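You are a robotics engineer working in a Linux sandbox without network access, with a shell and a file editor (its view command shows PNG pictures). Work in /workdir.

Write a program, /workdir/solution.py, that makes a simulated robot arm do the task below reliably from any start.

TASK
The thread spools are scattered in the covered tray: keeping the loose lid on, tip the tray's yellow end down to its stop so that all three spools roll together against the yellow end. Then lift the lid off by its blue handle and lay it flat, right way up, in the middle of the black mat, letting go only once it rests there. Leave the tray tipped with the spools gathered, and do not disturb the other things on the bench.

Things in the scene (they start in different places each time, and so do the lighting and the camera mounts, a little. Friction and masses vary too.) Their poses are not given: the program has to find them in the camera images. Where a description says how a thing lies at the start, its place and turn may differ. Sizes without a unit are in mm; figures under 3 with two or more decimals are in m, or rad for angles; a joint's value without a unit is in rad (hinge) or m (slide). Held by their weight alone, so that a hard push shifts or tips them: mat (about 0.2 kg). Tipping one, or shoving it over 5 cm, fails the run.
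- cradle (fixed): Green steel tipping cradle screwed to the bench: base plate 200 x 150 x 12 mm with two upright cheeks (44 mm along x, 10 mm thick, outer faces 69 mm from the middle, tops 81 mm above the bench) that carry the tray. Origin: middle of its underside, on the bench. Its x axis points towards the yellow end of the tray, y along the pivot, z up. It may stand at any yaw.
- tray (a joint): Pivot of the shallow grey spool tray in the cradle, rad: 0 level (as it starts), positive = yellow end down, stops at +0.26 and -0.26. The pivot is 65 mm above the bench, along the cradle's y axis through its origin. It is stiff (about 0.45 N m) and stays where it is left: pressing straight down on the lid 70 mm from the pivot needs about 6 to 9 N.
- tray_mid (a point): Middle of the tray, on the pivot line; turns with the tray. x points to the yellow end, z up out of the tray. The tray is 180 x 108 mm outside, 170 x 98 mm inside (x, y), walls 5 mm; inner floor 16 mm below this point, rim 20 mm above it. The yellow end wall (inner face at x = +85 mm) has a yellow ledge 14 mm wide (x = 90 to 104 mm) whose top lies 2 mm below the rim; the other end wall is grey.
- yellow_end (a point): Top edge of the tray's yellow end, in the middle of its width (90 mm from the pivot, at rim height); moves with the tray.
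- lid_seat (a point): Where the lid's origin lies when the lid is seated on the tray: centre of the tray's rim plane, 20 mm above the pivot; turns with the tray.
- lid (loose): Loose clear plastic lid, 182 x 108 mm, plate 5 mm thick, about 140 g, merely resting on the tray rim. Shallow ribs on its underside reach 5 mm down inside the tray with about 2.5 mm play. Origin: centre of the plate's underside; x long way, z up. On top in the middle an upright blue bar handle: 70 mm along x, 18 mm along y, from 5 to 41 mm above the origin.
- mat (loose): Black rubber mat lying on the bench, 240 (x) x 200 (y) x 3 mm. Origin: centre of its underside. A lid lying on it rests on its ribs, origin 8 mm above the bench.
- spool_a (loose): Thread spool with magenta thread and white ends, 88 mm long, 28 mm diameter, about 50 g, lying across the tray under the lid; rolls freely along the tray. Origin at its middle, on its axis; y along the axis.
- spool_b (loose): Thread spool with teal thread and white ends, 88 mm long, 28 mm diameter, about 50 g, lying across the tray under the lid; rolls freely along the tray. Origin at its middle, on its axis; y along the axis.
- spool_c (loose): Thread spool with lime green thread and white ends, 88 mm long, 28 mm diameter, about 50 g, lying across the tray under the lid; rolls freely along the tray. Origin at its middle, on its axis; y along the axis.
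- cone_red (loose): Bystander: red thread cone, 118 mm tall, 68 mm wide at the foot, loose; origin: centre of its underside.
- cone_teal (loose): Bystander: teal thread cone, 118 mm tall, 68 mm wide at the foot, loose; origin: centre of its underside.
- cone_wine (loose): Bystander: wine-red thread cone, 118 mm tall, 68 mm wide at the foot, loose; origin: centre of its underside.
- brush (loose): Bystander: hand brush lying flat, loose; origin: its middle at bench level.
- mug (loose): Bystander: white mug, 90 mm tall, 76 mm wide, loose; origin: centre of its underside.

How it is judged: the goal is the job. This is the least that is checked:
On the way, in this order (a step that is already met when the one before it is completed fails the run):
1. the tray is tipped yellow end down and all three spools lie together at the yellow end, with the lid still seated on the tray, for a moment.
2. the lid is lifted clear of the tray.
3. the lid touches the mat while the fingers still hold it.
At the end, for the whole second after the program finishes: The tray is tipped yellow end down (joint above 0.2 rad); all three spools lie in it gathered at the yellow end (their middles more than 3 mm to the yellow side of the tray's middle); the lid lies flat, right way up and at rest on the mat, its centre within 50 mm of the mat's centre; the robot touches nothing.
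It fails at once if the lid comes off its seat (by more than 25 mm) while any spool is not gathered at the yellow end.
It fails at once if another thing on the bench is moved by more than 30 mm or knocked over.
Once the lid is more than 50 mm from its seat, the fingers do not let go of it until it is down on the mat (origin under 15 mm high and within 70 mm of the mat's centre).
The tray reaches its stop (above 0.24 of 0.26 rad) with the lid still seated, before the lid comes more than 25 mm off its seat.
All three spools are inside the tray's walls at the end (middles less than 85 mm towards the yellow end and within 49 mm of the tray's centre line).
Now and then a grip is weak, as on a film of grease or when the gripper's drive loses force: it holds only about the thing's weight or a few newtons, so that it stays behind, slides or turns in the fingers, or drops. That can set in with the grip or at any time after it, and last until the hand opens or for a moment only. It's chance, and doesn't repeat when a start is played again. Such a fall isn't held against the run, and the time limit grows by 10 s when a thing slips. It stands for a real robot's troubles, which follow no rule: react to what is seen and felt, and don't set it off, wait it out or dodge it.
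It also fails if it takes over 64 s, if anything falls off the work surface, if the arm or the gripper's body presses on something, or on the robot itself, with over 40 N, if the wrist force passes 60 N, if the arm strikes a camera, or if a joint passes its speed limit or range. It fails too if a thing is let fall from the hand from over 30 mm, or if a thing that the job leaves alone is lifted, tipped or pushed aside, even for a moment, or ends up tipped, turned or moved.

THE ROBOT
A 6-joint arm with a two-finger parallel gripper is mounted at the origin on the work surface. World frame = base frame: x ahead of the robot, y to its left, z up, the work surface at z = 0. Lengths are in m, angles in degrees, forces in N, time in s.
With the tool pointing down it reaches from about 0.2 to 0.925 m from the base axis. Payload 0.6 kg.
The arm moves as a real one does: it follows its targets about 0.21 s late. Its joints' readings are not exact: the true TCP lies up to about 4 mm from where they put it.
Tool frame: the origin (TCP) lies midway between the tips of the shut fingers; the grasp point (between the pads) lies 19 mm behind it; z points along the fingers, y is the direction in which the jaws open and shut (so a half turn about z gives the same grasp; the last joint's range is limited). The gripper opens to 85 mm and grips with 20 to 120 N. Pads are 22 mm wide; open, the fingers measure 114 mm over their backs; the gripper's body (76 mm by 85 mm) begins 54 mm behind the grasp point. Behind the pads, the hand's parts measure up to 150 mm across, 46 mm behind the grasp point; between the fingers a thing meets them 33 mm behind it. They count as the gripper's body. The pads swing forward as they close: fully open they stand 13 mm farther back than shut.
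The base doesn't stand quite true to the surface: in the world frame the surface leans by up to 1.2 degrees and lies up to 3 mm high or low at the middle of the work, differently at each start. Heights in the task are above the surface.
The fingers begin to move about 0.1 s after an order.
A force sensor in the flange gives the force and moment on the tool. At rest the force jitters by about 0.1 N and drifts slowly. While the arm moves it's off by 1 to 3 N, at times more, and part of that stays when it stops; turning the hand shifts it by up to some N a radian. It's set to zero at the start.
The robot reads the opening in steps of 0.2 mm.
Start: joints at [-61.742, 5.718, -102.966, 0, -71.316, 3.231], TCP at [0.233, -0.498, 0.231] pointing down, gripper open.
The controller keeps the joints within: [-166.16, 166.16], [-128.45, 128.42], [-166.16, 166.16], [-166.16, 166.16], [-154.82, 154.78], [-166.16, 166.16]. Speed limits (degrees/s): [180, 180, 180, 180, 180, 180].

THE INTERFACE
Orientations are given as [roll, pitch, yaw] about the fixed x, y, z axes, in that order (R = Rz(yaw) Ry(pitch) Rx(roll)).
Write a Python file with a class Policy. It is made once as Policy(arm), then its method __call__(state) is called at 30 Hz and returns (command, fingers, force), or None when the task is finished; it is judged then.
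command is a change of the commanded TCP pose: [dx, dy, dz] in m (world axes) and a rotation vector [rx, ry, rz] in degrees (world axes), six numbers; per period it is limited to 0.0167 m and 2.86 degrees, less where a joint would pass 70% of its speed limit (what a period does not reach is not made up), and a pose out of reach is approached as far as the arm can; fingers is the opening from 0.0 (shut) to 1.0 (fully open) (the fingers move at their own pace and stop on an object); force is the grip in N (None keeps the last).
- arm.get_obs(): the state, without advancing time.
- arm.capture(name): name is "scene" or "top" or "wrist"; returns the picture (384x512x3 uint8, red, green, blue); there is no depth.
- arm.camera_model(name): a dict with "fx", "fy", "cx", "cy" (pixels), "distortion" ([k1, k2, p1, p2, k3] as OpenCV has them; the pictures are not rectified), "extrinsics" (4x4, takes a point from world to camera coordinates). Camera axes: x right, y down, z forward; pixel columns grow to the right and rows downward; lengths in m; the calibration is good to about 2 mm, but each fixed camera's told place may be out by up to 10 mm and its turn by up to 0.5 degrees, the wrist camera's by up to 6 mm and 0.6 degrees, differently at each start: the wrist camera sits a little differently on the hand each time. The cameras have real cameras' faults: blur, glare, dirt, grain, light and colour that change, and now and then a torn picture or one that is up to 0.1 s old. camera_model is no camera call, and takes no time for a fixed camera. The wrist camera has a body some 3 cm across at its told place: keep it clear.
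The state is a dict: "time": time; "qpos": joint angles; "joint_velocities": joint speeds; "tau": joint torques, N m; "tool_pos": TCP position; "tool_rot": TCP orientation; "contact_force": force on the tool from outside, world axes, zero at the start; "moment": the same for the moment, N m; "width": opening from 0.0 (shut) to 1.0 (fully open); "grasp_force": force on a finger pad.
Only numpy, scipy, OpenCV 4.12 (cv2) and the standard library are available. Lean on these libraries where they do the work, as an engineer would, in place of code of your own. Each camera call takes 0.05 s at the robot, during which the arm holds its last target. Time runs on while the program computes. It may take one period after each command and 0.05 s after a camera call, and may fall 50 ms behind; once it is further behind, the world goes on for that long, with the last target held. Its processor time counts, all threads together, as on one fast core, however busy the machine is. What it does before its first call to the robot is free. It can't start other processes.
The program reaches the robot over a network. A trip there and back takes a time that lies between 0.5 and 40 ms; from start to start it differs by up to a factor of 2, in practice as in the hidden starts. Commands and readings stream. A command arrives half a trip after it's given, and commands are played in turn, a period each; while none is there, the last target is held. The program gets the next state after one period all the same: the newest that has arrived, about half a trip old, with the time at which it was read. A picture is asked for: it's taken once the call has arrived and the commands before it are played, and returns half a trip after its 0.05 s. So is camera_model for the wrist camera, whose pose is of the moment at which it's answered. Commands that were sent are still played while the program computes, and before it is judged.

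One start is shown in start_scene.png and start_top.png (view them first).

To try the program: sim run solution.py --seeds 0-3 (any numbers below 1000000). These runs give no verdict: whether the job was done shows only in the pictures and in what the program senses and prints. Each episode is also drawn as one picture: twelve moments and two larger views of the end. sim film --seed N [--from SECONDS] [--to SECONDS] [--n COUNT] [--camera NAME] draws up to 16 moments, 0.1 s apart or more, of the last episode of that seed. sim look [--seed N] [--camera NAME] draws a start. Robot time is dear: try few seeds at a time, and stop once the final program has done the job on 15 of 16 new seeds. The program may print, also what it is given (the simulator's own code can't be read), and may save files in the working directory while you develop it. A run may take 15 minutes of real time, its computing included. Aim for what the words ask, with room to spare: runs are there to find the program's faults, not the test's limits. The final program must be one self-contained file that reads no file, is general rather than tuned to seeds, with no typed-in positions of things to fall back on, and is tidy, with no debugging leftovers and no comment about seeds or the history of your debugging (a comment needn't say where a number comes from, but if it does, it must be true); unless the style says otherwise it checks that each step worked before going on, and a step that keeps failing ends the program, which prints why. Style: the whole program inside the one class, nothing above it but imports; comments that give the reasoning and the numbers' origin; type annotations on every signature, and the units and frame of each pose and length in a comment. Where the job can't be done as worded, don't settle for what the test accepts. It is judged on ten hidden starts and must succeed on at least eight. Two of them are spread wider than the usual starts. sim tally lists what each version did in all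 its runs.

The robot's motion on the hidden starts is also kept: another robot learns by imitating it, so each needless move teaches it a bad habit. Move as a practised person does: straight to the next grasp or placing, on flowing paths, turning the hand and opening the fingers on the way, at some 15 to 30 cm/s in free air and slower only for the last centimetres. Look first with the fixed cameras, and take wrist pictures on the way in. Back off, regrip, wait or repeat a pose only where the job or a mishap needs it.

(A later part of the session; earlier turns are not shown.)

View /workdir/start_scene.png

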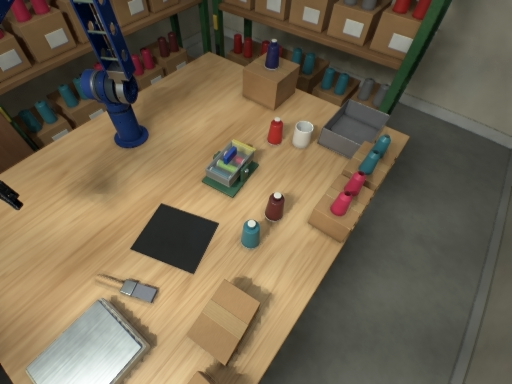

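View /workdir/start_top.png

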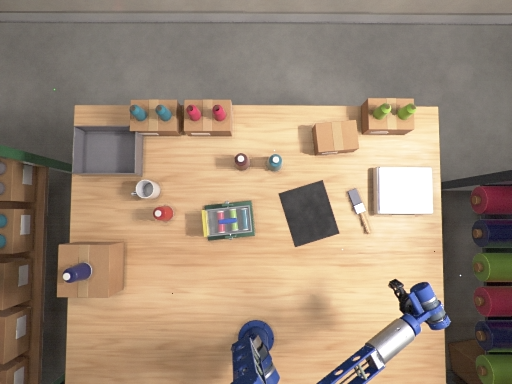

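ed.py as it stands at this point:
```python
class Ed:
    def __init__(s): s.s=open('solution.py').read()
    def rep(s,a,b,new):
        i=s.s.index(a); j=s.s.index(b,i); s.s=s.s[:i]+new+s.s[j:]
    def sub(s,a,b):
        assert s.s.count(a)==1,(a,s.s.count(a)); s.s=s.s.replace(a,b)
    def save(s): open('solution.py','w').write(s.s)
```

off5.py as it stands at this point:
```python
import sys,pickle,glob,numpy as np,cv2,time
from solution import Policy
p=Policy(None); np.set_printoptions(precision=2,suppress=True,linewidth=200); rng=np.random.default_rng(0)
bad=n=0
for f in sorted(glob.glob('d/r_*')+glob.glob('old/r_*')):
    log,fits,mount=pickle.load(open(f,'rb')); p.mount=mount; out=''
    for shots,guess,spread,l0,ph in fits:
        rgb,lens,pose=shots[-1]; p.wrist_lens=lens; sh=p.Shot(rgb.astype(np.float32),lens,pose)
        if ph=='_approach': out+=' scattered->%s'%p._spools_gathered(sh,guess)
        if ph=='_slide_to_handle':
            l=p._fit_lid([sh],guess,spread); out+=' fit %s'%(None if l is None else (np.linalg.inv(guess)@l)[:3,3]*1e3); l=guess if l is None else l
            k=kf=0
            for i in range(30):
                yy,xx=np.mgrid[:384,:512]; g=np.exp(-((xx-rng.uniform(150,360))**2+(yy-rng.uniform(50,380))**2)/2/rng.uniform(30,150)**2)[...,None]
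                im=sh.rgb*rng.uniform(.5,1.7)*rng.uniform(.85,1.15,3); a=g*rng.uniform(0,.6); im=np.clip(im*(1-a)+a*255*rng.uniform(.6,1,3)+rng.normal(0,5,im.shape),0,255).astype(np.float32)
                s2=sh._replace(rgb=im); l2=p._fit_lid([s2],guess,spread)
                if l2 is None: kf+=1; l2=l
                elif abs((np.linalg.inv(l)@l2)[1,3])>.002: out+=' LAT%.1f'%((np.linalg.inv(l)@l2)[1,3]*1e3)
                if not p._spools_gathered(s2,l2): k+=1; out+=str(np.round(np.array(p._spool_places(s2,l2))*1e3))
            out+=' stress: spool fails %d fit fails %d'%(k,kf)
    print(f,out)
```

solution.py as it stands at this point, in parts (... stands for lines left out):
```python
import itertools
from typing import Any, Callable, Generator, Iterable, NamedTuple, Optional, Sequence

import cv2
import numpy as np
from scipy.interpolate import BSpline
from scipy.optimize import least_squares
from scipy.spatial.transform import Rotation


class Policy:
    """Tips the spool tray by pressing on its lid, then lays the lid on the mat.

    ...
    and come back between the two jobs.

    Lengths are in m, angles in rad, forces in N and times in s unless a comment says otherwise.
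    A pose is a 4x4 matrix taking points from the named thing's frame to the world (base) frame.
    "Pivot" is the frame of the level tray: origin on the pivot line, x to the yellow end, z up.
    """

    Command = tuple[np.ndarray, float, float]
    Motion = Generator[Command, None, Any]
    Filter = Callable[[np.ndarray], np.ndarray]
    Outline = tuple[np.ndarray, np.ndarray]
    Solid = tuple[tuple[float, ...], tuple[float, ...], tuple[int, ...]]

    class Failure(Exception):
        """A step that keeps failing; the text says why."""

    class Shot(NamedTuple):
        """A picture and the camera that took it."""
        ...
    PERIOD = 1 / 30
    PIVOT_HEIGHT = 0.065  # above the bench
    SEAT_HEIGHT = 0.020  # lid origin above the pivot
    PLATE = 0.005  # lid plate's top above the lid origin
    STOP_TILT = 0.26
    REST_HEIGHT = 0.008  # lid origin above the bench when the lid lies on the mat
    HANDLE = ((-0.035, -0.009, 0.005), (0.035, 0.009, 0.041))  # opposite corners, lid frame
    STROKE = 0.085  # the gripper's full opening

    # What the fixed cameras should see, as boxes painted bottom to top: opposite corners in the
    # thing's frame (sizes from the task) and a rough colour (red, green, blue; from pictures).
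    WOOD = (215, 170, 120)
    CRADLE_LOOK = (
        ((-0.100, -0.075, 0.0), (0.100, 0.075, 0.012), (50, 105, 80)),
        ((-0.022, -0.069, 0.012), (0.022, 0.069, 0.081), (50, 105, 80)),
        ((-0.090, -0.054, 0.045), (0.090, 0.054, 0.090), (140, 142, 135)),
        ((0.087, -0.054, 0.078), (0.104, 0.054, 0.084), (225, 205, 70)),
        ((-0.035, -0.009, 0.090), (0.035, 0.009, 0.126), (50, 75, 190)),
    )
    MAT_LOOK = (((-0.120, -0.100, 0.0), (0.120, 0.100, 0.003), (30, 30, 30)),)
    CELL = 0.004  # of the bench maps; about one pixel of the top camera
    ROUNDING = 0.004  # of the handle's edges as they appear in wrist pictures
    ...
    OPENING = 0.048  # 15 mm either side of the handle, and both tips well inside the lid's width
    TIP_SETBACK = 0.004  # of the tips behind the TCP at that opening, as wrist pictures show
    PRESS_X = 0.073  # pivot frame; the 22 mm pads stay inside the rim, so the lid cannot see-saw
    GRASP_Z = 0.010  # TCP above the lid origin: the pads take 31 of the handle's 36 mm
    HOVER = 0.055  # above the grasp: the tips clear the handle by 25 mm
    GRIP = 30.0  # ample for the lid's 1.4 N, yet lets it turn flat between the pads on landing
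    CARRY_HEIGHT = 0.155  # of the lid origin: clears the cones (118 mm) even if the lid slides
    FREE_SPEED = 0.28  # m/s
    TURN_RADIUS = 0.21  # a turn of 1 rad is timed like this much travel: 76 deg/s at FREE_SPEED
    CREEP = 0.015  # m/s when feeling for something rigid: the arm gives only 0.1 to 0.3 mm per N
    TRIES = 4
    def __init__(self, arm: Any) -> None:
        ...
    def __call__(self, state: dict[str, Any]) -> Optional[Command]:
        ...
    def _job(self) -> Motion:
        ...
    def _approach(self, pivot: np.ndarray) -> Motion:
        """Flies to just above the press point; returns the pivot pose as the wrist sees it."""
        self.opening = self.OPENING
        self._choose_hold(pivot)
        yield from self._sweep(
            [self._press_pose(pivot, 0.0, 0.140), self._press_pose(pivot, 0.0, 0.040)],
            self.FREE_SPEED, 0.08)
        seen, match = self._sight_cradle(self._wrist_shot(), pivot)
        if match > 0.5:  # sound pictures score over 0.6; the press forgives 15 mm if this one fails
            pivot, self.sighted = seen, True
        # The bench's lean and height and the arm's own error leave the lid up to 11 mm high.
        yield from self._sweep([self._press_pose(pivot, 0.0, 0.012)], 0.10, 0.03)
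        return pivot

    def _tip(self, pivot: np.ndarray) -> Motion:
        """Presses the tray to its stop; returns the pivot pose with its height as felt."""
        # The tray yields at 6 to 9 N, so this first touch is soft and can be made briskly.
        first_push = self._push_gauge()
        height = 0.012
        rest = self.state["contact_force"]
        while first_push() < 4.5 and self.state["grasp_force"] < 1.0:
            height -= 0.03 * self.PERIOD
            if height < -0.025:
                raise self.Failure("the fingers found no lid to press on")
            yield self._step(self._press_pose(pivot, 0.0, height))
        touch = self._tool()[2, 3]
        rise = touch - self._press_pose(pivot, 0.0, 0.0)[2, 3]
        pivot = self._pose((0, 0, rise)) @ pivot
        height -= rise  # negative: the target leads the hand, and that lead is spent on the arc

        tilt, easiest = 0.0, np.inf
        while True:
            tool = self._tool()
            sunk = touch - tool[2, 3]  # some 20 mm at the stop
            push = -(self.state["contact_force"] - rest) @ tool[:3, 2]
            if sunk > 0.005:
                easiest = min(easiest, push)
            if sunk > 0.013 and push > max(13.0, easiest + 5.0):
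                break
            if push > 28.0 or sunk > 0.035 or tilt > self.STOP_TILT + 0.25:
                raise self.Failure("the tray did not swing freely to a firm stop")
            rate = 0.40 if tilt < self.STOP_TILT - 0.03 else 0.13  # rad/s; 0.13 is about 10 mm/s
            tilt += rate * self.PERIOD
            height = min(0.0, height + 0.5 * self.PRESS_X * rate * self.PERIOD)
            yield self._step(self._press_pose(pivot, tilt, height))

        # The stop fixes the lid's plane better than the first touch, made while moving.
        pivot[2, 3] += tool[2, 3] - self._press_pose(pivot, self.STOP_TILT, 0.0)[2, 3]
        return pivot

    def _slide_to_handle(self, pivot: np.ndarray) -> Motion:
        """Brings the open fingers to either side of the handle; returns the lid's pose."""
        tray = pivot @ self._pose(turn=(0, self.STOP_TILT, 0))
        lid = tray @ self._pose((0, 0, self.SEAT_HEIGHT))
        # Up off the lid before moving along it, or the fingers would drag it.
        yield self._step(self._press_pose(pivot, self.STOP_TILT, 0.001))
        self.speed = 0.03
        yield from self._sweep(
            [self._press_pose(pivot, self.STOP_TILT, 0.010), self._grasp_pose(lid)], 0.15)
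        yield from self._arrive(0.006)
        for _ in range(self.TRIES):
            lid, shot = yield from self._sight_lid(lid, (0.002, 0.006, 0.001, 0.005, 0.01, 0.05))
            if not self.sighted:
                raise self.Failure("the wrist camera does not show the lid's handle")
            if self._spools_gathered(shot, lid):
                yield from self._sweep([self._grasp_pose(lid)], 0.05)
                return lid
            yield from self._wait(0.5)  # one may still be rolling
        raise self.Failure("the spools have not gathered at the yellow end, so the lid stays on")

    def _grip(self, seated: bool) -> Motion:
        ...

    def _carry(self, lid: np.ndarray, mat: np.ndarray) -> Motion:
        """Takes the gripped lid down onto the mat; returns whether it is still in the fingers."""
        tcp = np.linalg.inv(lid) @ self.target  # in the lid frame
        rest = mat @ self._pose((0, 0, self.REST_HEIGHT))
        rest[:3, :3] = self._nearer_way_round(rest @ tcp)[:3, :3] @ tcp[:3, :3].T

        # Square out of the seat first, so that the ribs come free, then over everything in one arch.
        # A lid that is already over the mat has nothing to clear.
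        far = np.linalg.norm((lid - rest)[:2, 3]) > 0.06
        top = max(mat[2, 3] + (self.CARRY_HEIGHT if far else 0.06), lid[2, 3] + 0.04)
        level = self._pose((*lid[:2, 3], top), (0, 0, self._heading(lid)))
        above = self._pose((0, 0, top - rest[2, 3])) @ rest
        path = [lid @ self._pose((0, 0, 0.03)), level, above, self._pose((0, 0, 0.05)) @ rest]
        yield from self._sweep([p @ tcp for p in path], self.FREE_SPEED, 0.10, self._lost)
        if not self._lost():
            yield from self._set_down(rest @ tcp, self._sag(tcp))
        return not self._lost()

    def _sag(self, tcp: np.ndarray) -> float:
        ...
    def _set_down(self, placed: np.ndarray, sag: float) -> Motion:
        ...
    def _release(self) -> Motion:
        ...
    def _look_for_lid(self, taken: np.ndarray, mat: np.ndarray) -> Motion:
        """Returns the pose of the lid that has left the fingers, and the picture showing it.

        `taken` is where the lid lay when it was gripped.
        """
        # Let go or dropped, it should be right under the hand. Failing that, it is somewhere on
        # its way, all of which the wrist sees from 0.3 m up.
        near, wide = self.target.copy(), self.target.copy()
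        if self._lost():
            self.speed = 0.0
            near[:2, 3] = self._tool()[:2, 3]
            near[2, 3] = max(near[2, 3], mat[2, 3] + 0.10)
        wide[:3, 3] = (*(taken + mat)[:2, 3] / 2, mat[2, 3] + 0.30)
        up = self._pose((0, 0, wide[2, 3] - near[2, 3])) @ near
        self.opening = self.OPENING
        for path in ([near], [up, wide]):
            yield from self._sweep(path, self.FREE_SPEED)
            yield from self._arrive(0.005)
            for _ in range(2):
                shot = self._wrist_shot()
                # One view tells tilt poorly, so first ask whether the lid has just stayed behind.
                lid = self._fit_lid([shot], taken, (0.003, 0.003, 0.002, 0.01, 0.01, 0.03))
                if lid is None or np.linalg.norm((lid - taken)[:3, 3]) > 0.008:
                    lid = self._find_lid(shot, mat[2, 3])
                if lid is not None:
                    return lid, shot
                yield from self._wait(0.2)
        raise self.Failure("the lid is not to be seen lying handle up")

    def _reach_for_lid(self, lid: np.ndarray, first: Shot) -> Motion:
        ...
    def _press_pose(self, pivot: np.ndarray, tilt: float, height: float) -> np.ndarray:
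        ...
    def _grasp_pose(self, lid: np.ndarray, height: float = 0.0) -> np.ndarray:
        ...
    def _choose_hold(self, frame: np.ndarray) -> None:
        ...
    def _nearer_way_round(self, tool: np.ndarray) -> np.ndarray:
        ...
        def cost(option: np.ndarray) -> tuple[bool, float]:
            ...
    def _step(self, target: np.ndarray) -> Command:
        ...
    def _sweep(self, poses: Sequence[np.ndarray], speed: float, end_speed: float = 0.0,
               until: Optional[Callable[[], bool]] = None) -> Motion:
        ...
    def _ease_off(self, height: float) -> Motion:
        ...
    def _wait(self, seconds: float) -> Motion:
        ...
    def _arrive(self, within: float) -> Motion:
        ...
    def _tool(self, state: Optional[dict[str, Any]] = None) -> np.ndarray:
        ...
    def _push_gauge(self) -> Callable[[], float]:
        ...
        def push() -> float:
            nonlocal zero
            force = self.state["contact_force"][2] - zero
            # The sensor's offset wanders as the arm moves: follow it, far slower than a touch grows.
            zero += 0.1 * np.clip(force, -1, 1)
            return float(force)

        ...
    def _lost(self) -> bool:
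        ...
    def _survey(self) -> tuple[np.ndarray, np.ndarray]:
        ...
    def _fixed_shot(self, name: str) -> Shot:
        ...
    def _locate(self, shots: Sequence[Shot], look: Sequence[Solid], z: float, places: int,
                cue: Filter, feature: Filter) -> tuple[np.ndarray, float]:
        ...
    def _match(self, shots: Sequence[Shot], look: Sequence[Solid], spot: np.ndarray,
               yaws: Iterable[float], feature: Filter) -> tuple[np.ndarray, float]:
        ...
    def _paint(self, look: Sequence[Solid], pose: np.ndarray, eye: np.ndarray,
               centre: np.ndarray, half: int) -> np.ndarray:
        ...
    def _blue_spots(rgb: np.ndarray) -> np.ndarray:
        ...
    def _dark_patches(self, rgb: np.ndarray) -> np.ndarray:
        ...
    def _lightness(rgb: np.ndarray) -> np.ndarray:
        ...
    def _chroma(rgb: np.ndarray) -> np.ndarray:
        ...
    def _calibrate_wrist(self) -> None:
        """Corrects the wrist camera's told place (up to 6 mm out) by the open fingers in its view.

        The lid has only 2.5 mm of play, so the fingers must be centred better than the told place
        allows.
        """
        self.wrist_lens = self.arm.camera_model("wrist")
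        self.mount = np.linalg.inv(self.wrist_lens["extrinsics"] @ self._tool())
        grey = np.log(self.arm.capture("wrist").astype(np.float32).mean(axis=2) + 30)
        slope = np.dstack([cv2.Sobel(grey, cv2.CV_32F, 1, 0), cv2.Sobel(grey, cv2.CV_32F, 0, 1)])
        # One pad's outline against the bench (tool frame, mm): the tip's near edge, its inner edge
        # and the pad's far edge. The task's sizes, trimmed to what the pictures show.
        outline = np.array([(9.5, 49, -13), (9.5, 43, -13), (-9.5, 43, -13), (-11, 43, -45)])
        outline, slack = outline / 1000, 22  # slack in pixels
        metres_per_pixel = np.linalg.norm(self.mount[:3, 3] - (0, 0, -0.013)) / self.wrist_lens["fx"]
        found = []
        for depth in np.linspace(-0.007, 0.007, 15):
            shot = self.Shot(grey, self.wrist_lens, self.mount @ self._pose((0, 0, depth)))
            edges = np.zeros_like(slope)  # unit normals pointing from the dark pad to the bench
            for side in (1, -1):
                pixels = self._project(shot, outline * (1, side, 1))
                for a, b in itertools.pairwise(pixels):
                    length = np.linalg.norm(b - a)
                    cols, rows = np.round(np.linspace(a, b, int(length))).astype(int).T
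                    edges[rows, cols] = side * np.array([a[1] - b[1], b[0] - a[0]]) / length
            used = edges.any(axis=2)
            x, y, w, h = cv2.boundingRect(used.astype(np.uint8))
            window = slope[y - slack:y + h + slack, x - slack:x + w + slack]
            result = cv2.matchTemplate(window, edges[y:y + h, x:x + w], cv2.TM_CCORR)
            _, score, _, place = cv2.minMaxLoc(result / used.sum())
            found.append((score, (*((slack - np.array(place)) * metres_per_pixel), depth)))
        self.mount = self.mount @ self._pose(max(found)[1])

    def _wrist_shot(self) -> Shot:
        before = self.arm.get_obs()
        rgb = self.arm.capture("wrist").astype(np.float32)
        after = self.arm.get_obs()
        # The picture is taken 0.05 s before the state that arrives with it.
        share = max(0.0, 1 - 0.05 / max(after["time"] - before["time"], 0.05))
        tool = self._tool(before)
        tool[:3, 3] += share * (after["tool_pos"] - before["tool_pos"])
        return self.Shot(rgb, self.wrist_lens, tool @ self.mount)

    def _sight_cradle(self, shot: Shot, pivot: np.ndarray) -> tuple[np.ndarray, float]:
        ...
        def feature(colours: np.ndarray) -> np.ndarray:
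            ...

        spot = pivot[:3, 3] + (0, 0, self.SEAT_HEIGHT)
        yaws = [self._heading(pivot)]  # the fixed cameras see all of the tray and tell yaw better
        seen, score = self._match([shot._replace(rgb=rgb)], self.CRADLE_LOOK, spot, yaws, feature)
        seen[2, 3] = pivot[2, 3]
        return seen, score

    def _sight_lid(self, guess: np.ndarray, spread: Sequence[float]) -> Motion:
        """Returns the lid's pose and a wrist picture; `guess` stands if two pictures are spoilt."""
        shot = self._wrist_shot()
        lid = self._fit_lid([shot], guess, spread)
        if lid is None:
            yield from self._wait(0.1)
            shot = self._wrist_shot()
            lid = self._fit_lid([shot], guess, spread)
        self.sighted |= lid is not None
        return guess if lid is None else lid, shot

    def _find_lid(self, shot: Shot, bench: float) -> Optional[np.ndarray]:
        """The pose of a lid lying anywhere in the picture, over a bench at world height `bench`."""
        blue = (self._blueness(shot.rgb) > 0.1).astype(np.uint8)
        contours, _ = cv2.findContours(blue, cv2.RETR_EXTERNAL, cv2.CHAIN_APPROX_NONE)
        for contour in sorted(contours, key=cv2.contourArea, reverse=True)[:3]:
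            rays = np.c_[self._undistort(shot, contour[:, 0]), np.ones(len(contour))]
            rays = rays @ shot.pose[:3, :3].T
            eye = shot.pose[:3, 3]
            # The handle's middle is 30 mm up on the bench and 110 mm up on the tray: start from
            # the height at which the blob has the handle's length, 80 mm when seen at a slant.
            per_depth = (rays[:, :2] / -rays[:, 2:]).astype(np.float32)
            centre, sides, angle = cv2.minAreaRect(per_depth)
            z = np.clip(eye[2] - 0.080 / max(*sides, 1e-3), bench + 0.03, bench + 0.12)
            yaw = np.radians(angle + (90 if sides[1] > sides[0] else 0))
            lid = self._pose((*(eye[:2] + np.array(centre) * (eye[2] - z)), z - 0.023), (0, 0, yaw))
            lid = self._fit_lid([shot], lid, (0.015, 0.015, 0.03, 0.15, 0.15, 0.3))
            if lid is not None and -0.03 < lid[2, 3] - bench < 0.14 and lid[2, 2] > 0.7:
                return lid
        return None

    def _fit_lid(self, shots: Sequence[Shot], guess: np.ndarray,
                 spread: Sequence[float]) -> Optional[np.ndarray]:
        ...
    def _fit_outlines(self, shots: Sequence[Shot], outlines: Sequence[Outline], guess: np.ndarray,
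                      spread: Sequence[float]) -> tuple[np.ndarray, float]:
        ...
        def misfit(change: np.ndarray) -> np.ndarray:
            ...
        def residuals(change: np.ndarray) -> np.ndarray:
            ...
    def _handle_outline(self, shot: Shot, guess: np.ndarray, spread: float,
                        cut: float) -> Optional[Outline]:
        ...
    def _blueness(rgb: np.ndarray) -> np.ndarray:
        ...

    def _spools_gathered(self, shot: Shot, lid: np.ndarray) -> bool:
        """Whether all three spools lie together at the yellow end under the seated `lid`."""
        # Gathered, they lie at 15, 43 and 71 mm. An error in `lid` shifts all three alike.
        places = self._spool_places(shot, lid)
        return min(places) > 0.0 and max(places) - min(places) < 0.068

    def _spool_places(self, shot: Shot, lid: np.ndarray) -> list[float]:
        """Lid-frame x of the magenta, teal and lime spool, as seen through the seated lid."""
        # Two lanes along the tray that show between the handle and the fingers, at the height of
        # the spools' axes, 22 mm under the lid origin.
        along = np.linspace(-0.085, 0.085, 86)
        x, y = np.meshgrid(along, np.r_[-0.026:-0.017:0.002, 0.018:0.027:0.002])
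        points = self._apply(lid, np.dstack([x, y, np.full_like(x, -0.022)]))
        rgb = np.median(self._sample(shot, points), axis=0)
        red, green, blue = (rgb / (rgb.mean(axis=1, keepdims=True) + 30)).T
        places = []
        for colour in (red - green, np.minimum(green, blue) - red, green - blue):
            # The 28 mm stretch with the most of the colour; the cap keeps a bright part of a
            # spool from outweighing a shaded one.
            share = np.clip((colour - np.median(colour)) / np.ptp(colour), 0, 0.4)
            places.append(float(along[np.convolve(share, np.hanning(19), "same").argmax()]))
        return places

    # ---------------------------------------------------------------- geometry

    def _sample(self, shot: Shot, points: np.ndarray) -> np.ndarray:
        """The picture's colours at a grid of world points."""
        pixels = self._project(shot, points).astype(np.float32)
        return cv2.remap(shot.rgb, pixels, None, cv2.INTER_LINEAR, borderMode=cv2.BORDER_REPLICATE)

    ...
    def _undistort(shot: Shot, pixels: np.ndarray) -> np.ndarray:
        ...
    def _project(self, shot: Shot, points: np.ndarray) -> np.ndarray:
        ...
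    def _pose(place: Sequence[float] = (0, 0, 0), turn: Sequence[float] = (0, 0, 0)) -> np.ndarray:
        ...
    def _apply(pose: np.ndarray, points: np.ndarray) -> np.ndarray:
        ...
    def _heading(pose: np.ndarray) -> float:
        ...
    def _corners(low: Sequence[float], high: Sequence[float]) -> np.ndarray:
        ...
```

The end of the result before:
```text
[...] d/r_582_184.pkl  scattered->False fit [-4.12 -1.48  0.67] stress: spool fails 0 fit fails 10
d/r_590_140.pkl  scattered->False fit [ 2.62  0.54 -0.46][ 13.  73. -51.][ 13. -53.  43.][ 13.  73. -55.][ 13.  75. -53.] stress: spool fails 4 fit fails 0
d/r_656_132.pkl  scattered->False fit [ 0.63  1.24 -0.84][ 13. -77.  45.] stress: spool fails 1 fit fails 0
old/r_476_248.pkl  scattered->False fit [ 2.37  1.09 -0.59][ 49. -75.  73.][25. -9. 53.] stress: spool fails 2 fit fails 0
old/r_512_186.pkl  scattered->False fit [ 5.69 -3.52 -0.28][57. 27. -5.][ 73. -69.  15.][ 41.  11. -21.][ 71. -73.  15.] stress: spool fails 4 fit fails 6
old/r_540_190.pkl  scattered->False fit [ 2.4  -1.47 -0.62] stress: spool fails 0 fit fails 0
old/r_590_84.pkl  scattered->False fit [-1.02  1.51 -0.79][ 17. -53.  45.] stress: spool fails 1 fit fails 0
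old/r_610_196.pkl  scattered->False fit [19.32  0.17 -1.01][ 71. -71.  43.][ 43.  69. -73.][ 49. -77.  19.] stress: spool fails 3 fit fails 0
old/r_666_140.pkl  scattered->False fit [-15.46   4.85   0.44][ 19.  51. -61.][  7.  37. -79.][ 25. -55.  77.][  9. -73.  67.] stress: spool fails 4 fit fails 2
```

```bash
cd /workdir; python3 - <<'E'
from ed import Ed
e=Ed(); rep,sub=e.rep,e.sub
rep("        places = []\n        for colour","    # ---------------------------------------------------------------- geometry",'''        colours = np.array([red - green, np.minimum(green, blue) - red, green - blue])
        # Keep what is about one spool wide (the widths are in 2 mm samples); glare is far broader.
        narrow, broad = (gaussian_filter1d(colours, width, mode="nearest") for width in (4, 10))
        return along[(narrow - broad).argmax(axis=1)]

''')
sub("lid: np.ndarray) -> list[float]:","lid: np.ndarray) -> np.ndarray:")
sub("from scipy.optimize","from scipy.ndimage import gaussian_filter1d\nfrom scipy.optimize")
sub("""        # Gathered, they lie at 15, 43 and 71 mm. An error in `lid` shifts all three alike.
        places = self._spool_places(shot, lid)
        return min(places) > 0.0 and max(places) - min(places) < 0.068""","""        # Gathered, they lie at 15, 43 and 71 mm; each reading is good to about 5 mm.
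        places = self._spool_places(shot, lid)
        return bool(places.min() > 0.0 and np.ptp(places) < 0.070)""")
sub("self._sight_lid(lid, (0.002, 0.006, 0.001, 0.005, 0.01, 0.05))","self._sight_handle(lid)")
rep("    def _sight_lid","    def _find_lid",'''    def _sight_handle(self, lid: np.ndarray) -> Motion:
        """Returns the seated lid's pose, corrected sideways and in yaw, and the picture used.

        Only those two matter to the jaws, and the handle's long edges give them best. If two
        pictures are spoilt, `lid` stands as it is.
        """
        for _ in range(2):
            shot = self._wrist_shot()
            seen = self._fit_lid([shot], lid, (0.004, 0.006, 0.001, 0.005, 0.01, 0.05))
            if seen is not None:
                self.sighted = True
                change = np.linalg.inv(lid) @ seen
                return lid @ self._pose((0, change[1, 3], 0), (0, 0, self._heading(change))), shot
            yield self._step(self.target)
        return lid, shot

''')
e.save()
s=open('off5.py').read()
s=s.replace("if not p._spools_gathered(s2,l2)","l2=l\n                if not p._spools_gathered(s2,l2)").replace("            k=kf=0","            k=kf=0; out+=str(p._spool_places(sh,l)*1e3)")
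open('off5.py','w').write(s)
E
python3 off5.py
```

```text
d/r_490_130.pkl  scattered->False fit [ 4.1  -1.69 -1.47][13. 41. 65.] stress: spool fails 0 fit fails 0
d/r_564_28.pkl  scattered->True fit [ 0.13 -4.78 -0.67][75. 47. 17.] stress: spool fails 0 fit fails 1
d/r_572_194.pkl  scattered->False fit [ 1.48  1.45 -0.52][15. 43. 69.] stress: spool fails 0 fit fails 0
d/r_576_122.pkl  scattered->False fit [-1.11 -0.66 -1.14][15. 73. 49.][ 13. -15.  49.][ 13. -13.  49.][ 15. -13.  49.] stress: spool fails 3 fit fails 2
d/r_580_22.pkl  scattered->False fit [ 4.39 -0.61  0.34][ 13. -15.  45.][ 13. -15.  45.][ 17. -15.  45.][ 13. -15.  45.][ 13. -13.  45.][ 11. -15.  45.][ 15. -15.  45.][ 17. -15.  45.][ 13. -15.  45.][ 13. -15.  45.][ 13. -15.  47.][ 13. -15.  45.][ 15. -13.  45.][ 13. -15.  45.] stress: spool fails 13 fit fails 0
d/r_582_184.pkl  scattered->False fit [-4.12 -1.48  0.67][73. 19. 47.] stress: spool fails 0 fit fails 10
d/r_590_140.pkl  scattered->False fit [ 2.62  0.54 -0.46][ 13. -15.  45.][ 11. -17.  43.][ 13. -15.  43.][ 11. -15.  43.][ 13. -15.  45.][ 11. -29.  45.][ 13. -15.  45.][ 11. -15.  43.][ 13. -13.  45.][ 13. -15.  45.][ 13. -15.  45.][ 13. -15.  45.][ 13. -15.  45.][ 13. -15.  45.] stress: spool fails 13 fit fails 0
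d/r_656_132.pkl  scattered->False fit [ 0.63  1.24 -0.84][13. 71. 45.][ 13. -15.  47.] stress: spool fails 1 fit fails 0
old/r_476_248.pkl  scattered->False fit [ 2.37  1.09 -0.59][49. 19. 83.] stress: spool fails 0 fit fails 0
old/r_512_186.pkl  scattered->False fit [ 5.69 -3.52 -0.28][75. 47. 17.] stress: spool fails 0 fit fails 6
old/r_540_190.pkl  scattered->False fit [ 2.4  -1.47 -0.62][ 13. -13.  47.][ 13. -13.  47.][ 13. -15.  47.][ 15. -15.  47.][ 13. -13.  47.][ 13. -13.  47.][ 13. -13.  47.][ 13. -13.  47.][ 15. -13.  47.][ 13. -15.  47.][ 13. -13.  47.][ 13. -13.  47.][ 13. -15.  47.] stress: spool fails 12 fit fails 0
old/r_590_84.pkl  scattered->False fit [-1.02  1.51 -0.79][17. 73. 47.][19. -7. 47.][17. -7. 47.] stress: spool fails 2 fit fails 0
old/r_610_196.pkl  scattered->False fit [19.32  0.17 -1.01][47. 73. 15.] stress: spool fails 0 fit fails 0
old/r_666_140.pkl  scattered->False fit [-15.46   4.85   0.44][21. 49. 79.] stress: spool fails 0 fit fails 2
```

```bash
cd /workdir; python3 - <<'E'
from ed import Ed
e=Ed(); rep,sub=e.rep,e.sub
sub("        # Keep what is about one spool wide","        colours = np.maximum(colours, np.median(colours, axis=1, keepdims=True))  # the grey floor\n        # Keep what is about one spool wide")
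e.save()
E
python3 off5.py
```

```text
d/r_490_130.pkl  scattered->False fit [ 4.1  -1.69 -1.47][13. 41. 65.] stress: spool fails 0 fit fails 0
d/r_564_28.pkl  scattered->False fit [ 0.13 -4.78 -0.67][77. 47. 17.] stress: spool fails 0 fit fails 1
d/r_572_194.pkl  scattered->False fit [ 1.48  1.45 -0.52][15. 43. 69.] stress: spool fails 0 fit fails 0
d/r_576_122.pkl  scattered->False fit [-1.11 -0.66 -1.14][13. 75. 49.] stress: spool fails 0 fit fails 2
d/r_580_22.pkl  scattered->False fit [ 4.39 -0.61  0.34][13. 73. 45.] stress: spool fails 0 fit fails 0
d/r_582_184.pkl  scattered->False fit [-4.12 -1.48  0.67][75. 17. 47.] stress: spool fails 0 fit fails 10
d/r_590_140.pkl  scattered->False fit [ 2.62  0.54 -0.46][11. 75. 45.][ 13. -47.  45.] stress: spool fails 1 fit fails 0
d/r_656_132.pkl  scattered->False fit [ 0.63  1.24 -0.84][13. 73. 47.][ 13. -29.  41.] stress: spool fails 1 fit fails 0
old/r_476_248.pkl  scattered->False fit [ 2.37  1.09 -0.59][49. 15. 83.][49. 15. 85.][49. 15. 85.][49. 15. 85.][51. 15. 85.][51. 11. 83.][51. 15. 85.] stress: spool fails 6 fit fails 0
old/r_512_186.pkl  scattered->False fit [ 5.69 -3.52 -0.28][77. 45. 17.][ 75. -85.  17.] stress: spool fails 1 fit fails 6
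old/r_540_190.pkl  scattered->False fit [ 2.4  -1.47 -0.62][13. 75. 47.] stress: spool fails 0 fit fails 0
old/r_590_84.pkl  scattered->False fit [-1.02  1.51 -0.79][17. 73. 47.][ 17. -51.  47.] stress: spool fails 1 fit fails 0
old/r_610_196.pkl  scattered->False fit [19.32  0.17 -1.01][47. 75. 15.][ 45. -85.  15.] stress: spool fails 1 fit fails 0
old/r_666_140.pkl  scattered->False fit [-15.46   4.85   0.44][19. 51. 79.][ 19.  49. -63.][ 21. -61.  83.] stress: spool fails 2 fit fails 2
```

```bash
cd /workdir; python3 - <<'E'
from ed import Ed
e=Ed(); rep,sub=e.rep,e.sub
sub("""        # Gathered, they lie at 15, 43 and 71 mm; each reading is good to about 5 mm.
        places = self._spool_places(shot, lid)
        return bool(places.min() > 0.0 and np.ptp(places) < 0.070)""","""        # Gathered, they lie at 15, 43 and 71 mm; 3 mm is the task's limit for the last of them.
        return bool(self._spool_places(shot, lid).min() > 0.003)""")
sub("max(near[2, 3], mat[2, 3] + 0.10)","max(near[2, 3], mat[2, 3] + self.CARRY_HEIGHT)")
sub("# What the fixed cameras should see, as boxes painted bottom to top: opposite corners in the\n    # thing's frame (sizes from the task) and a rough colour (red, green, blue; from pictures).","# What the cameras should see, as boxes painted bottom to top: opposite corners in the thing's\n    # frame (sizes from the task) and a rough colour (red, green, blue; from pictures).")
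sub("""        # Square out of the seat first, so that the ribs come free, then over everything in one arch.
        # A lid that is already over the mat has nothing to clear.""","""        # Square out of the seat, so that the ribs come free, then over everything in one arch, the
        # lid turning to lie along the mat. A lid that is already over the mat has nothing to clear.""")
sub("# The sensor's offset wanders as the arm moves: follow it, far slower than a touch grows.","# The sensor's offset wanders: follow it, but far slower than a touch grows.")
sub("""        metres_per_pixel = np.linalg.norm(self.mount[:3, 3] - (0, 0, -0.013)) / self.wrist_lens["fx"]""","""        metres_per_pixel = np.linalg.norm(self.mount[:3, 3] - outline[1]) / self.wrist_lens["fx"]""")
sub("outline[1]) / self","(0, 0, -0.013)) / self")
sub("""        metres_per_pixel = np.linalg.norm(self.mount[:3, 3] - (0, 0, -0.013)) / self.wrist_lens["fx"]""","""        tip_depth = self._apply(np.linalg.inv(self.mount), outline[2])[2]
        metres_per_pixel = tip_depth / self.wrist_lens["fx"]""")
sub("""        yield from self._sweep(
            [self._press_pose(pivot, 0.0, 0.140), self._press_pose(pivot, 0.0, 0.040)],
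            self.FREE_SPEED, 0.08)""","""        # Level with the start and well over the cones, then curving down to the wrist's viewpoint.
        path = [self._press_pose(pivot, 0.0, height) for height in (0.140, 0.040)]
        yield from self._sweep(path, self.FREE_SPEED, 0.08)""")
sub("""            if sunk > 0.013 and push""","""            # At the stop the force leaps from what the pivot's friction took.
            if sunk > 0.013 and push""")
sub("    Command = tuple[np.ndarray, float, float]\n    Motion = Generator[Command, None, Any]\n    Filter = Callable[[np.ndarray], np.ndarray]\n    Outline = tuple[np.ndarray, np.ndarray]\n    Solid = tuple[tuple[float, ...], tuple[float, ...], tuple[int, ...]]",
"    Command = tuple[np.ndarray, float, float]\n    Motion = Generator[Command, None, Any]  # yields one command a period, may return a result\n    Filter = Callable[[np.ndarray], np.ndarray]  # from colours to a feature of them\n    Outline = tuple[np.ndarray, np.ndarray]  # points and outward normals\n    Solid = tuple[tuple[float, ...], tuple[float, ...], tuple[int, ...]]  # two corners, colour")
sub("    def _wrist_shot(self) -> Shot:\n","    def _wrist_shot(self) -> Shot:\n        \"\"\"A wrist picture with the camera's pose at that moment, also while the arm moves.\"\"\"\n")
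e.save()
E
awk 'length>100{print FILENAME": "FNR}' solution.py; sed -n 290,545p solution.py
```

```bash
cd /workdir; sed -i "s/^DROP=.*/DROP=collections.defaultdict(lambda:1.0,{'516_132':0.3,'604_184':0.62,'496_18':1.75})/" drop.txt; cat solution.py wrap.txt drop.txt > devdrop.py; sim run devdrop.py --seeds 18-20 | grep -v printed
```

```text
solution.py: 669
                if lid is not None:
                    return lid, shot
                yield from self._wait(0.2)
        raise self.Failure("the lid is not to be seen lying handle up")

    def _reach_for_lid(self, lid: np.ndarray, first: Shot) -> Motion:
        """Brings the open fingers down round a slipped lid's handle; returns the lid's pose."""
        self._choose_hold(lid)
        hover = self._grasp_pose(lid, self.HOVER)
        over = self._pose((0, 0, max(0.0, (self.target - hover)[2, 3]))) @ hover
        yield from self._sweep([over, hover], self.FREE_SPEED)
        yield from self._arrive(0.003)
        # Two views fix height and tilt better than one, unless the lid has moved between them.
        shot = self._wrist_shot()
        for shots in ([first, shot], [shot]):
            fitted = self._fit_lid(shots, lid, (0.015, 0.015, 0.015, 0.1, 0.1, 0.1))
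            if fitted is not None:
                lid = fitted
                break
        push = self._push_gauge()
        approach = [self._grasp_pose(lid, height) for height in (0.035, 0.006)]
        if ((yield from self._sweep(approach, 0.08, self.CREEP, lambda: push() > 5))
                or (yield from self._sweep([self._grasp_pose(lid)], self.CREEP, 0.0,
                                           lambda: push() > 5))):
            # The tips have met the plate, which is thus higher than it looked.
            yield from self._ease_off(0.005)
            lid = self.target @ np.linalg.inv(self._grasp_pose(np.eye(4)))
        yield from self._arrive(0.003)
        return lid

    # ---------------------------------------------------------------- poses of the hand

    def _press_pose(self, pivot: np.ndarray, tilt: float, height: float) -> np.ndarray:
        """TCP pose with the fingertips `height` above the lid of a tray tipped by `tilt`."""
        z = self.SEAT_HEIGHT + self.PLATE - self.TIP_SETBACK + height
        return pivot @ self._pose(turn=(0, tilt, 0)) @ self._pose((self.PRESS_X, 0, z)) @ self.hold

    def _grasp_pose(self, lid: np.ndarray, height: float = 0.0) -> np.ndarray:
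        """TCP pose `height` above the grasp, along the lid's normal."""
        return lid @ self._pose((0, 0, self.GRASP_Z + height)) @ self.hold

    def _choose_hold(self, frame: np.ndarray) -> None:
        """Picks the way round in which the hand works on a lid that is turned like `frame`."""
        down = frame @ self._pose(turn=(np.pi, 0, 0))
        self.hold = np.linalg.inv(frame) @ self._nearer_way_round(down)

    def _nearer_way_round(self, tool: np.ndarray) -> np.ndarray:
        """The TCP pose or its half turn: the lesser turn that suits the last joint."""
        now = self._tool()
        swing = np.arctan2(tool[1, 3], tool[0, 3]) - np.arctan2(now[1, 3], now[0, 3])

        def cost(option: np.ndarray) -> tuple[bool, float]:
            turn = (self._heading(option) - self._heading(now) + np.pi) % (2 * np.pi) - np.pi
            # Pointing down, the last joint is the base joint less the heading. It ends at 166 deg.
            joint = self.state["qpos"][5] + np.degrees(swing - turn)
            return abs(joint) > 140, abs(turn)

        return min((tool, tool @ self._pose(turn=(0, 0, np.pi))), key=cost)

    # ---------------------------------------------------------------- moving and feeling

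    def _step(self, target: np.ndarray) -> Command:
        """The command that moves the commanded TCP pose to `target` in one period."""
        turn = Rotation.from_matrix(target[:3, :3] @ self.target[:3, :3].T).as_rotvec(degrees=True)
        shift = (target - self.target)[:3, 3]
        # Stay inside the limits per period, or the controller would drop the excess unnoticed.
        share = 1 / max(1.0, np.linalg.norm(shift) / 0.016, np.linalg.norm(turn) / 2.8)
        moved = self._pose(turn=np.radians(share * turn)) @ self.target
        moved[:3, 3] = self.target[:3, 3] + share * shift
        self.target = moved
        return share * np.r_[shift, turn], self.opening / self.STROKE, self.GRIP

    def _sweep(self, poses: Sequence[np.ndarray], speed: float, end_speed: float = 0.0,
               until: Optional[Callable[[], bool]] = None) -> Motion:
        """Moves the TCP to the last pose on a curve that rounds off the ones before it.

        Speeds are in m/s. Returns whether `until` came true and cut the move short.
        """
        start = self.target[:3, :3]
        points = np.array([
            np.r_[pose[:3, 3], Rotation.from_matrix(pose[:3, :3] @ start.T).as_rotvec()]
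            for pose in (self.target, *poses)])
        degree = min(2, len(poses))
        knots = np.pad(np.linspace(0, 1, len(points) - degree + 1), degree, mode="edge")
        path = BSpline(knots, points, degree)(np.linspace(0, 1, 200))
        shift, turn = np.linalg.norm(np.diff(path, axis=0).reshape(-1, 2, 3), axis=2).T
        along = np.r_[0, np.cumsum(np.hypot(shift, self.TURN_RADIUS * turn))]
        done = 0.0
        while done < along[-1]:
            if until is not None and until():
                return True
            # Speed up at 0.7 m/s^2 and slow down at 0.5 m/s^2.
            braking = np.sqrt(end_speed ** 2 + 2 * 0.5 * (along[-1] - done))
            self.speed = min(speed, self.speed + 0.7 * self.PERIOD, braking)
            done += self.speed * self.PERIOD
            point = np.array([np.interp(done, along, column) for column in path.T])
            pose = self._pose(point[:3], point[3:])
            pose[:3, :3] = pose[:3, :3] @ start
            yield self._step(pose)
        self.speed = min(self.speed, end_speed)
        return False

    def _ease_off(self, height: float) -> Motion:
        """After a touch, draws the target, which has run on, back to `height` above the hand."""
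        self.speed = 0.0
        eased = self._pose((0, 0, (self._tool() - self.target)[2, 3] + height)) @ self.target
        for _ in range(4):
            yield self._step(eased)

    def _wait(self, seconds: float) -> Motion:
        for _ in range(round(seconds / self.PERIOD)):
            yield self._step(self.target)

    def _arrive(self, within: float) -> Motion:
        """Lets the lagging arm come `within` this distance of its target."""
        for _ in range(round(0.5 / self.PERIOD)):
            if np.linalg.norm((self._tool() - self.target)[:3, 3]) < within:
                return
            yield self._step(self.target)

    def _tool(self, state: Optional[dict[str, Any]] = None) -> np.ndarray:
        """The measured TCP pose."""
        state = state or self.state
        turn = Rotation.from_euler("xyz", state["tool_rot"], degrees=True).as_rotvec()
        return self._pose(state["tool_pos"], turn)

    def _push_gauge(self) -> Callable[[], float]:
        """A gauge, to be read every period, of the upward force on the hand from now on."""
        zero = self.state["contact_force"][2]

        def push() -> float:
            nonlocal zero
            force = self.state["contact_force"][2] - zero
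            # The sensor's offset wanders: follow it, but far slower than a touch grows.
            zero += 0.1 * np.clip(force, -1, 1)
            return float(force)

        return push

    def _lost(self) -> bool:
        """Whether the fingers have shut well past the handle's 18 mm."""
        return self.state["width"] * self.STROKE <= 0.012

    # ---------------------------------------------------------------- the fixed cameras

    def _survey(self) -> tuple[np.ndarray, np.ndarray]:
        """The pivot's and the mat's pose, to about 15 mm, from both fixed cameras together.

        Glare or dirt can spoil either camera's view, so the two always vote together.
        """
        for _ in range(self.TRIES):
            shots = [self._fixed_shot(name) for name in ("top", "scene")]
            pivot, pivot_match = self._locate(
                shots, self.CRADLE_LOOK, 0.105, 4, self._blue_spots, self._chroma)
            mat, mat_match = self._locate(
                shots, self.MAT_LOOK, 0.003, 2, self._dark_patches, self._lightness)
            # In sample pictures the cradle scores over 0.7 and other places up to 0.55; the mat
            # over 0.8 and other places up to 0.75.
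            if pivot_match > 0.58 and mat_match > 0.76:
                pivot[2, 3] = self.PIVOT_HEIGHT
                return pivot, mat
        raise self.Failure("the fixed cameras do not show the cradle and the mat")

    def _fixed_shot(self, name: str) -> Shot:
        lens = self.arm.camera_model(name)
        rgb = self.arm.capture(name).astype(np.float32)
        return self.Shot(rgb, lens, np.linalg.inv(lens["extrinsics"]))

    def _locate(self, shots: Sequence[Shot], look: Sequence[Solid], z: float, places: int,
                cue: Filter, feature: Filter) -> tuple[np.ndarray, float]:
        """Pose on the bench and correlation of the thing with this `look`, wherever it is.

        The pictures are warped to maps of the plane at height `z`. The thing is tried at every yaw
        in the few `places` where the maps' `cue` is strongest.
        """
        # World x and y: the bench ahead of the robot, as far as the arm reaches.
        x, y = np.meshgrid(np.arange(0.0, 1.05, self.CELL), np.arange(-0.8, 0.8, self.CELL))
        plane = np.dstack([x, y, np.full_like(x, z)])
        cues = sum(cue(self._sample(shot, plane)) for shot in shots)
        cues *= (np.hypot(x, y) > 0.25) & (np.hypot(x, y) < 0.88)
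        found = []
        for _ in range(places):
            spot = plane[np.unravel_index(cues.argmax(), cues.shape)]
            cues[np.linalg.norm(plane - spot, axis=2) < 0.1] = 0
            found.append(self._match(shots, look, spot, np.radians(range(0, 360, 15)), feature))
        rough, _ = max(found, key=lambda result: result[1])
        yaws = self._heading(rough) + np.radians(range(-10, 11, 2))
        return self._match(shots, look, np.r_[rough[:2, 3], z], yaws, feature)

    def _match(self, shots: Sequence[Shot], look: Sequence[Solid], spot: np.ndarray,
               yaws: Iterable[float], feature: Filter) -> tuple[np.ndarray, float]:
        """Pose on the bench and correlation of the thing with this `look`, near world point `spot`.

        Maps of the level plane through `spot` are correlated, by their `feature`, with a painting
        of the thing at each of the `yaws`. Each camera finds its own shift; these are averaged.
        """
        half = round((np.hypot(*look[0][1][:2]) + 0.01) / self.CELL)  # cells, round the footprint
        slack = 8  # cells; a fixed camera can be out by over 20 mm at the bench
        x, y = (np.mgrid[-half - slack:half + slack + 1, -half - slack:half + slack + 1])[::-1]
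        grid = spot + self.CELL * np.dstack([x, y, np.zeros_like(x)])
        maps = [feature(self._sample(shot, grid)) for shot in shots]
        found = []
        for yaw in yaws:
            pose = self._pose((*spot[:2], 0), (0, 0, yaw))
            scores, shifts = [], []
            for shot, seen in zip(shots, maps):
                painting = feature(self._paint(look, pose, shot.pose[:3, 3], spot, half))
                result = cv2.matchTemplate(seen, painting, cv2.TM_CCOEFF_NORMED)
                _, score, _, place = cv2.minMaxLoc(result)
                scores.append(score)
                shifts.append((np.array(place) - slack) * self.CELL)
            pose[:2, 3] += np.mean(shifts, axis=0)
            found.append((pose, float(np.mean(scores))))
        return max(found, key=lambda result: result[1])

    def _paint(self, look: Sequence[Solid], pose: np.ndarray, eye: np.ndarray,
               centre: np.ndarray, half: int) -> np.ndarray:
        """The map about `centre` (world) that a camera at `eye` would give of a thing at `pose`."""
        painting = np.full((2 * half + 1, 2 * half + 1, 3), self.WOOD, np.uint8)
        for low, high, colour in look:
            rays = self._apply(pose, self._corners(low, high)) - eye
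            points = eye[:2] + rays[:, :2] * (centre[2] - eye[2]) / rays[:, 2:]
            cells = np.round(16 * ((points - centre[:2]) / self.CELL + half)).astype(np.int32)
            cv2.fillConvexPoly(painting, cv2.convexHull(cells), colour, cv2.LINE_AA, shift=4)
        return painting.astype(np.float32)

    @staticmethod
    def _blue_spots(rgb: np.ndarray) -> np.ndarray:
        """High where a map has a blue patch as thin as the handle."""
        blue = rgb[..., 2] - rgb[..., :2].max(axis=-1)
        thin = cv2.GaussianBlur(blue, (0, 0), 2) - cv2.GaussianBlur(blue, (0, 0), 8)
        return cv2.dilate(np.maximum(thin, 0), np.ones((7, 7)))

    def _dark_patches(self, rgb: np.ndarray) -> np.ndarray:
        """High where a map has a patch about the mat's size that is darker than its surround."""
        light = self._lightness(rgb)
        return np.maximum(cv2.blur(light, (75, 75)) - cv2.blur(light, (45, 45)), 0)

    @staticmethod
    def _lightness(rgb: np.ndarray) -> np.ndarray:
        """Of the red channel, in which wood is brightest; the logarithm cancels the exposure."""
        return np.log(rgb[..., 0] + 20)

    @staticmethod
    def _chroma(rgb: np.ndarray) -> np.ndarray:
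        """Colour differences, which shadows change little; the third picks out the ledge."""
        red, green, blue = np.moveaxis(rgb, -1, 0)
        yellow = np.maximum(np.minimum(red, green) - blue - np.abs(red - green), 0)
        return np.dstack([blue - (red + green) / 2, green - red, yellow])

    # ---------------------------------------------------------------- the wrist camera

    def _calibrate_wrist(self) -> None:
        """Corrects the wrist camera's told place (up to 6 mm out) by the open fingers in its view.

        The lid has only 2.5 mm of play, so the fingers must be centred better than the told place
```

```text
seed 18: ran (16.85 s, 0.28 s of it while the program computed)
  peaks (forces smoothed over 0.04 s; joint_speed as a share of its limit): {'wrist_N': 19.64, 'joint_speed': 0.33}
    id 516_132 yaw -150 mat [674. -88.]
    0.00 _approach z 230.6 w 84.9 pad 0.0
        cradle [2.  3.5] 0.0 0.74
    3.95 _tip z 115.5 w 47.9 pad 0.0
    5.65 _slide_to_handle z 68.7 w 48.1 pad 8.2
        fit [ 0.3 -2.2  0.2] [ 0.  -0.  -0.3] 14ms
        spools True [11. 75. 47.]
    6.67 _grip z 96.2 w 47.9 pad 0.0
    7.07 _carry z 96.8 w 17.5 pad 31.2
    drop after 0.3
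    7.77 _look_for_lid z 155.3 w 7.8 pad 0.0
        fit [ 9.4 -0.4  2.4] [-0.2  0.1 -0.8] 12ms
        fit [ -0.8  -0.3 -10.4] [-0.1 -5.6 -0. ] 12ms
    The lid has slipped; taking it again.
    8.47 _reach_for_lid z 166.5 w 47.9 pad 0.0
        fit [ 3.  -0.   2.7] [ 1.3 -4.5 -0.5] 21ms
    10.62 _grip z 93.4 w 47.9 pad 0.0
    11.03 _carry z 91.9 w 17.7 pad 29.0
        fit [-1.8  0.  -4.4] [-0.  -0.9 -0. ] 10ms
        sag 0.9
    12.76 _carry/_set_down z 104.5 w 17.5 pad 29.2
    14.57 _release z 19.7 w 17.5 pad 30.9
    15.33 _look_for_lid z 59.5 w 47.9 pad 0.0
        fit FAILED
        fit [ -2.3   0.8 -11.8] [ 1.5  0.5 -0.4] 8ms
    Done: the tray is tipped and the lid lies on the mat.
    15.47  z 70.9 w 47.9 pad 0.0
seed 19: ran (25.42 s, 0.45 s of it while the program computed)
  peaks (forces smoothed over 0.04 s; joint_speed as a share of its limit): {'wrist_N': 34.05, 'joint_speed': 0.37}
    id 604_184 yaw -157 mat [ 512. -272.]
    0.00 _approach z 231.3 w 84.9 pad 0.0
        cradle [3.1 7.4] 0.0 0.76
    4.37 _tip z 116.5 w 47.9 pad 0.0
    6.10 _slide_to_handle z 68.6 w 48.1 pad 7.8
        fit [-1.4  0.3 -0.6] [-0.   0.1 -1.7] 15ms
        spools True [71. 11. 43.]
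    7.22 _grip z 95.8 w 47.9 pad 0.0
    7.62 _carry z 96.2 w 17.5 pad 31.3
    drop after 0.62
    8.66 _look_for_lid z 164.6 w 9.0 pad 0.0
        fit FAILED
        fit [ 7.3 25.6  9.1] [29.3 -6.3  5.1] 20ms
    The lid has slipped; taking it again.
    9.43 _reach_for_lid z 166.4 w 47.9 pad 0.0
        fit [ -8.5 -10.8 -11.9] [ 9.5  2.3 -5.7] 24ms
    11.89 _reach_for_lid/_ease_off z 39.4 w 48.1 pad 2.4
    12.03 _reach_for_lid z 37.7 w 48.1 pad 8.4
    12.29 _grip z 42.1 w 47.9 pad 0.0
    12.69 _look_for_lid z 45.1 w 9.9 pad 1.1
        fit [ 7.1 -1.8 -2.9] [-0.4  0.1  0.5] 11ms
    The lid has slipped; taking it again.
    13.69 _reach_for_lid z 153.0 w 47.9 pad 0.0
        fit [ -7.3  -8.1 -33. ] [ 2.4  2.  -2.9] 22ms
    15.79 _reach_for_lid/_ease_off z 36.0 w 47.9 pad 10.9
    15.93 _reach_for_lid z 36.1 w 47.9 pad 13.0
    16.19 _grip z 38.4 w 47.9 pad 0.0
    16.59 _look_for_lid z 40.7 w 9.9 pad 0.0
        fit [10.4  4.4 -2.8] [-0.2  0.1  1.2] 30ms
        fit [-1.3  8.3 -5.8] [11.9 10.   4.7] 16ms
    The lid has slipped; taking it again.
    17.59 _reach_for_lid z 152.4 w 47.9 pad 0.0
        fit FAILED
        fit [ 2.9 -2.2 -3.8] [-11.    0.1   4.6] 12ms
    19.56 _reach_for_lid/_ease_off z 55.1 w 48.1 pad 4.0
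    19.69 _reach_for_lid z 50.1 w 47.9 pad 0.0
    19.89 _grip z 57.9 w 47.9 pad 0.0
    20.29 _look_for_lid z 60.6 w 9.9 pad 2.2
        fit [  4.2 -11.5  -0.4] [ 0.3  0.1 -1. ] 18ms
        fit [-12.2 -24.   13.1] [-36.5  10.6   5.5] 24ms
    The lid has slipped; taking it again.
    21.23 _reach_for_lid z 152.9 w 47.9 pad 0.0
        fit [ 16.5  11.6 -14.2] [-6.3 -5.8 -8.5] 17ms
    23.69 _reach_for_lid/_ease_off z 37.2 w 47.9 pad 11.0
    23.82 _reach_for_lid z 37.5 w 47.9 pad 12.6
    Stopped: the lid could not be brought to rest on the mat.
    24.09  z 39.8 w 47.9 pad 0.0
seed 20: stopped at 9.70 s: the force at the wrist passed 60 N (9.7 s, 0.52 s of it while the program computed)
  peaks (forces smoothed over 0.04 s; joint_speed as a share of its limit): {'wrist_N': 61.3, 'joint_speed': 0.21}
    id 496_18 yaw 9 mat [ 528. -260.]
    0.00 _approach z 230.4 w 84.9 pad 0.0
        cradle [ 1.9 11.9] -0.0 0.75
    4.06 _tip z 113.9 w 47.9 pad 0.0
    5.89 _slide_to_handle z 68.7 w 48.1 pad 5.8
        fit [ 0.7 -2.3 -0.7] [-0.   0.  -0.3] 25ms
        spools True [69. 41. 13.]
    6.93 _grip z 96.8 w 47.9 pad 0.0
    7.33 _carry z 97.3 w 17.5 pad 31.0
    drop after 1.75
        fit [ 1.6 -0.1 -2.3] [ 0.  -0.4  0. ] 15ms
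        sag 0.0
    9.07 _carry/_set_down z 110.0 w 17.5 pad 30.9
seed 18 drawn, picture: /workdir/pics/film_49_18.png
seed 19 drawn, picture: /workdir/pics/film_49_19.png
seed 20 drawn, picture: /workdir/pics/film_49_20.png
3 run
```

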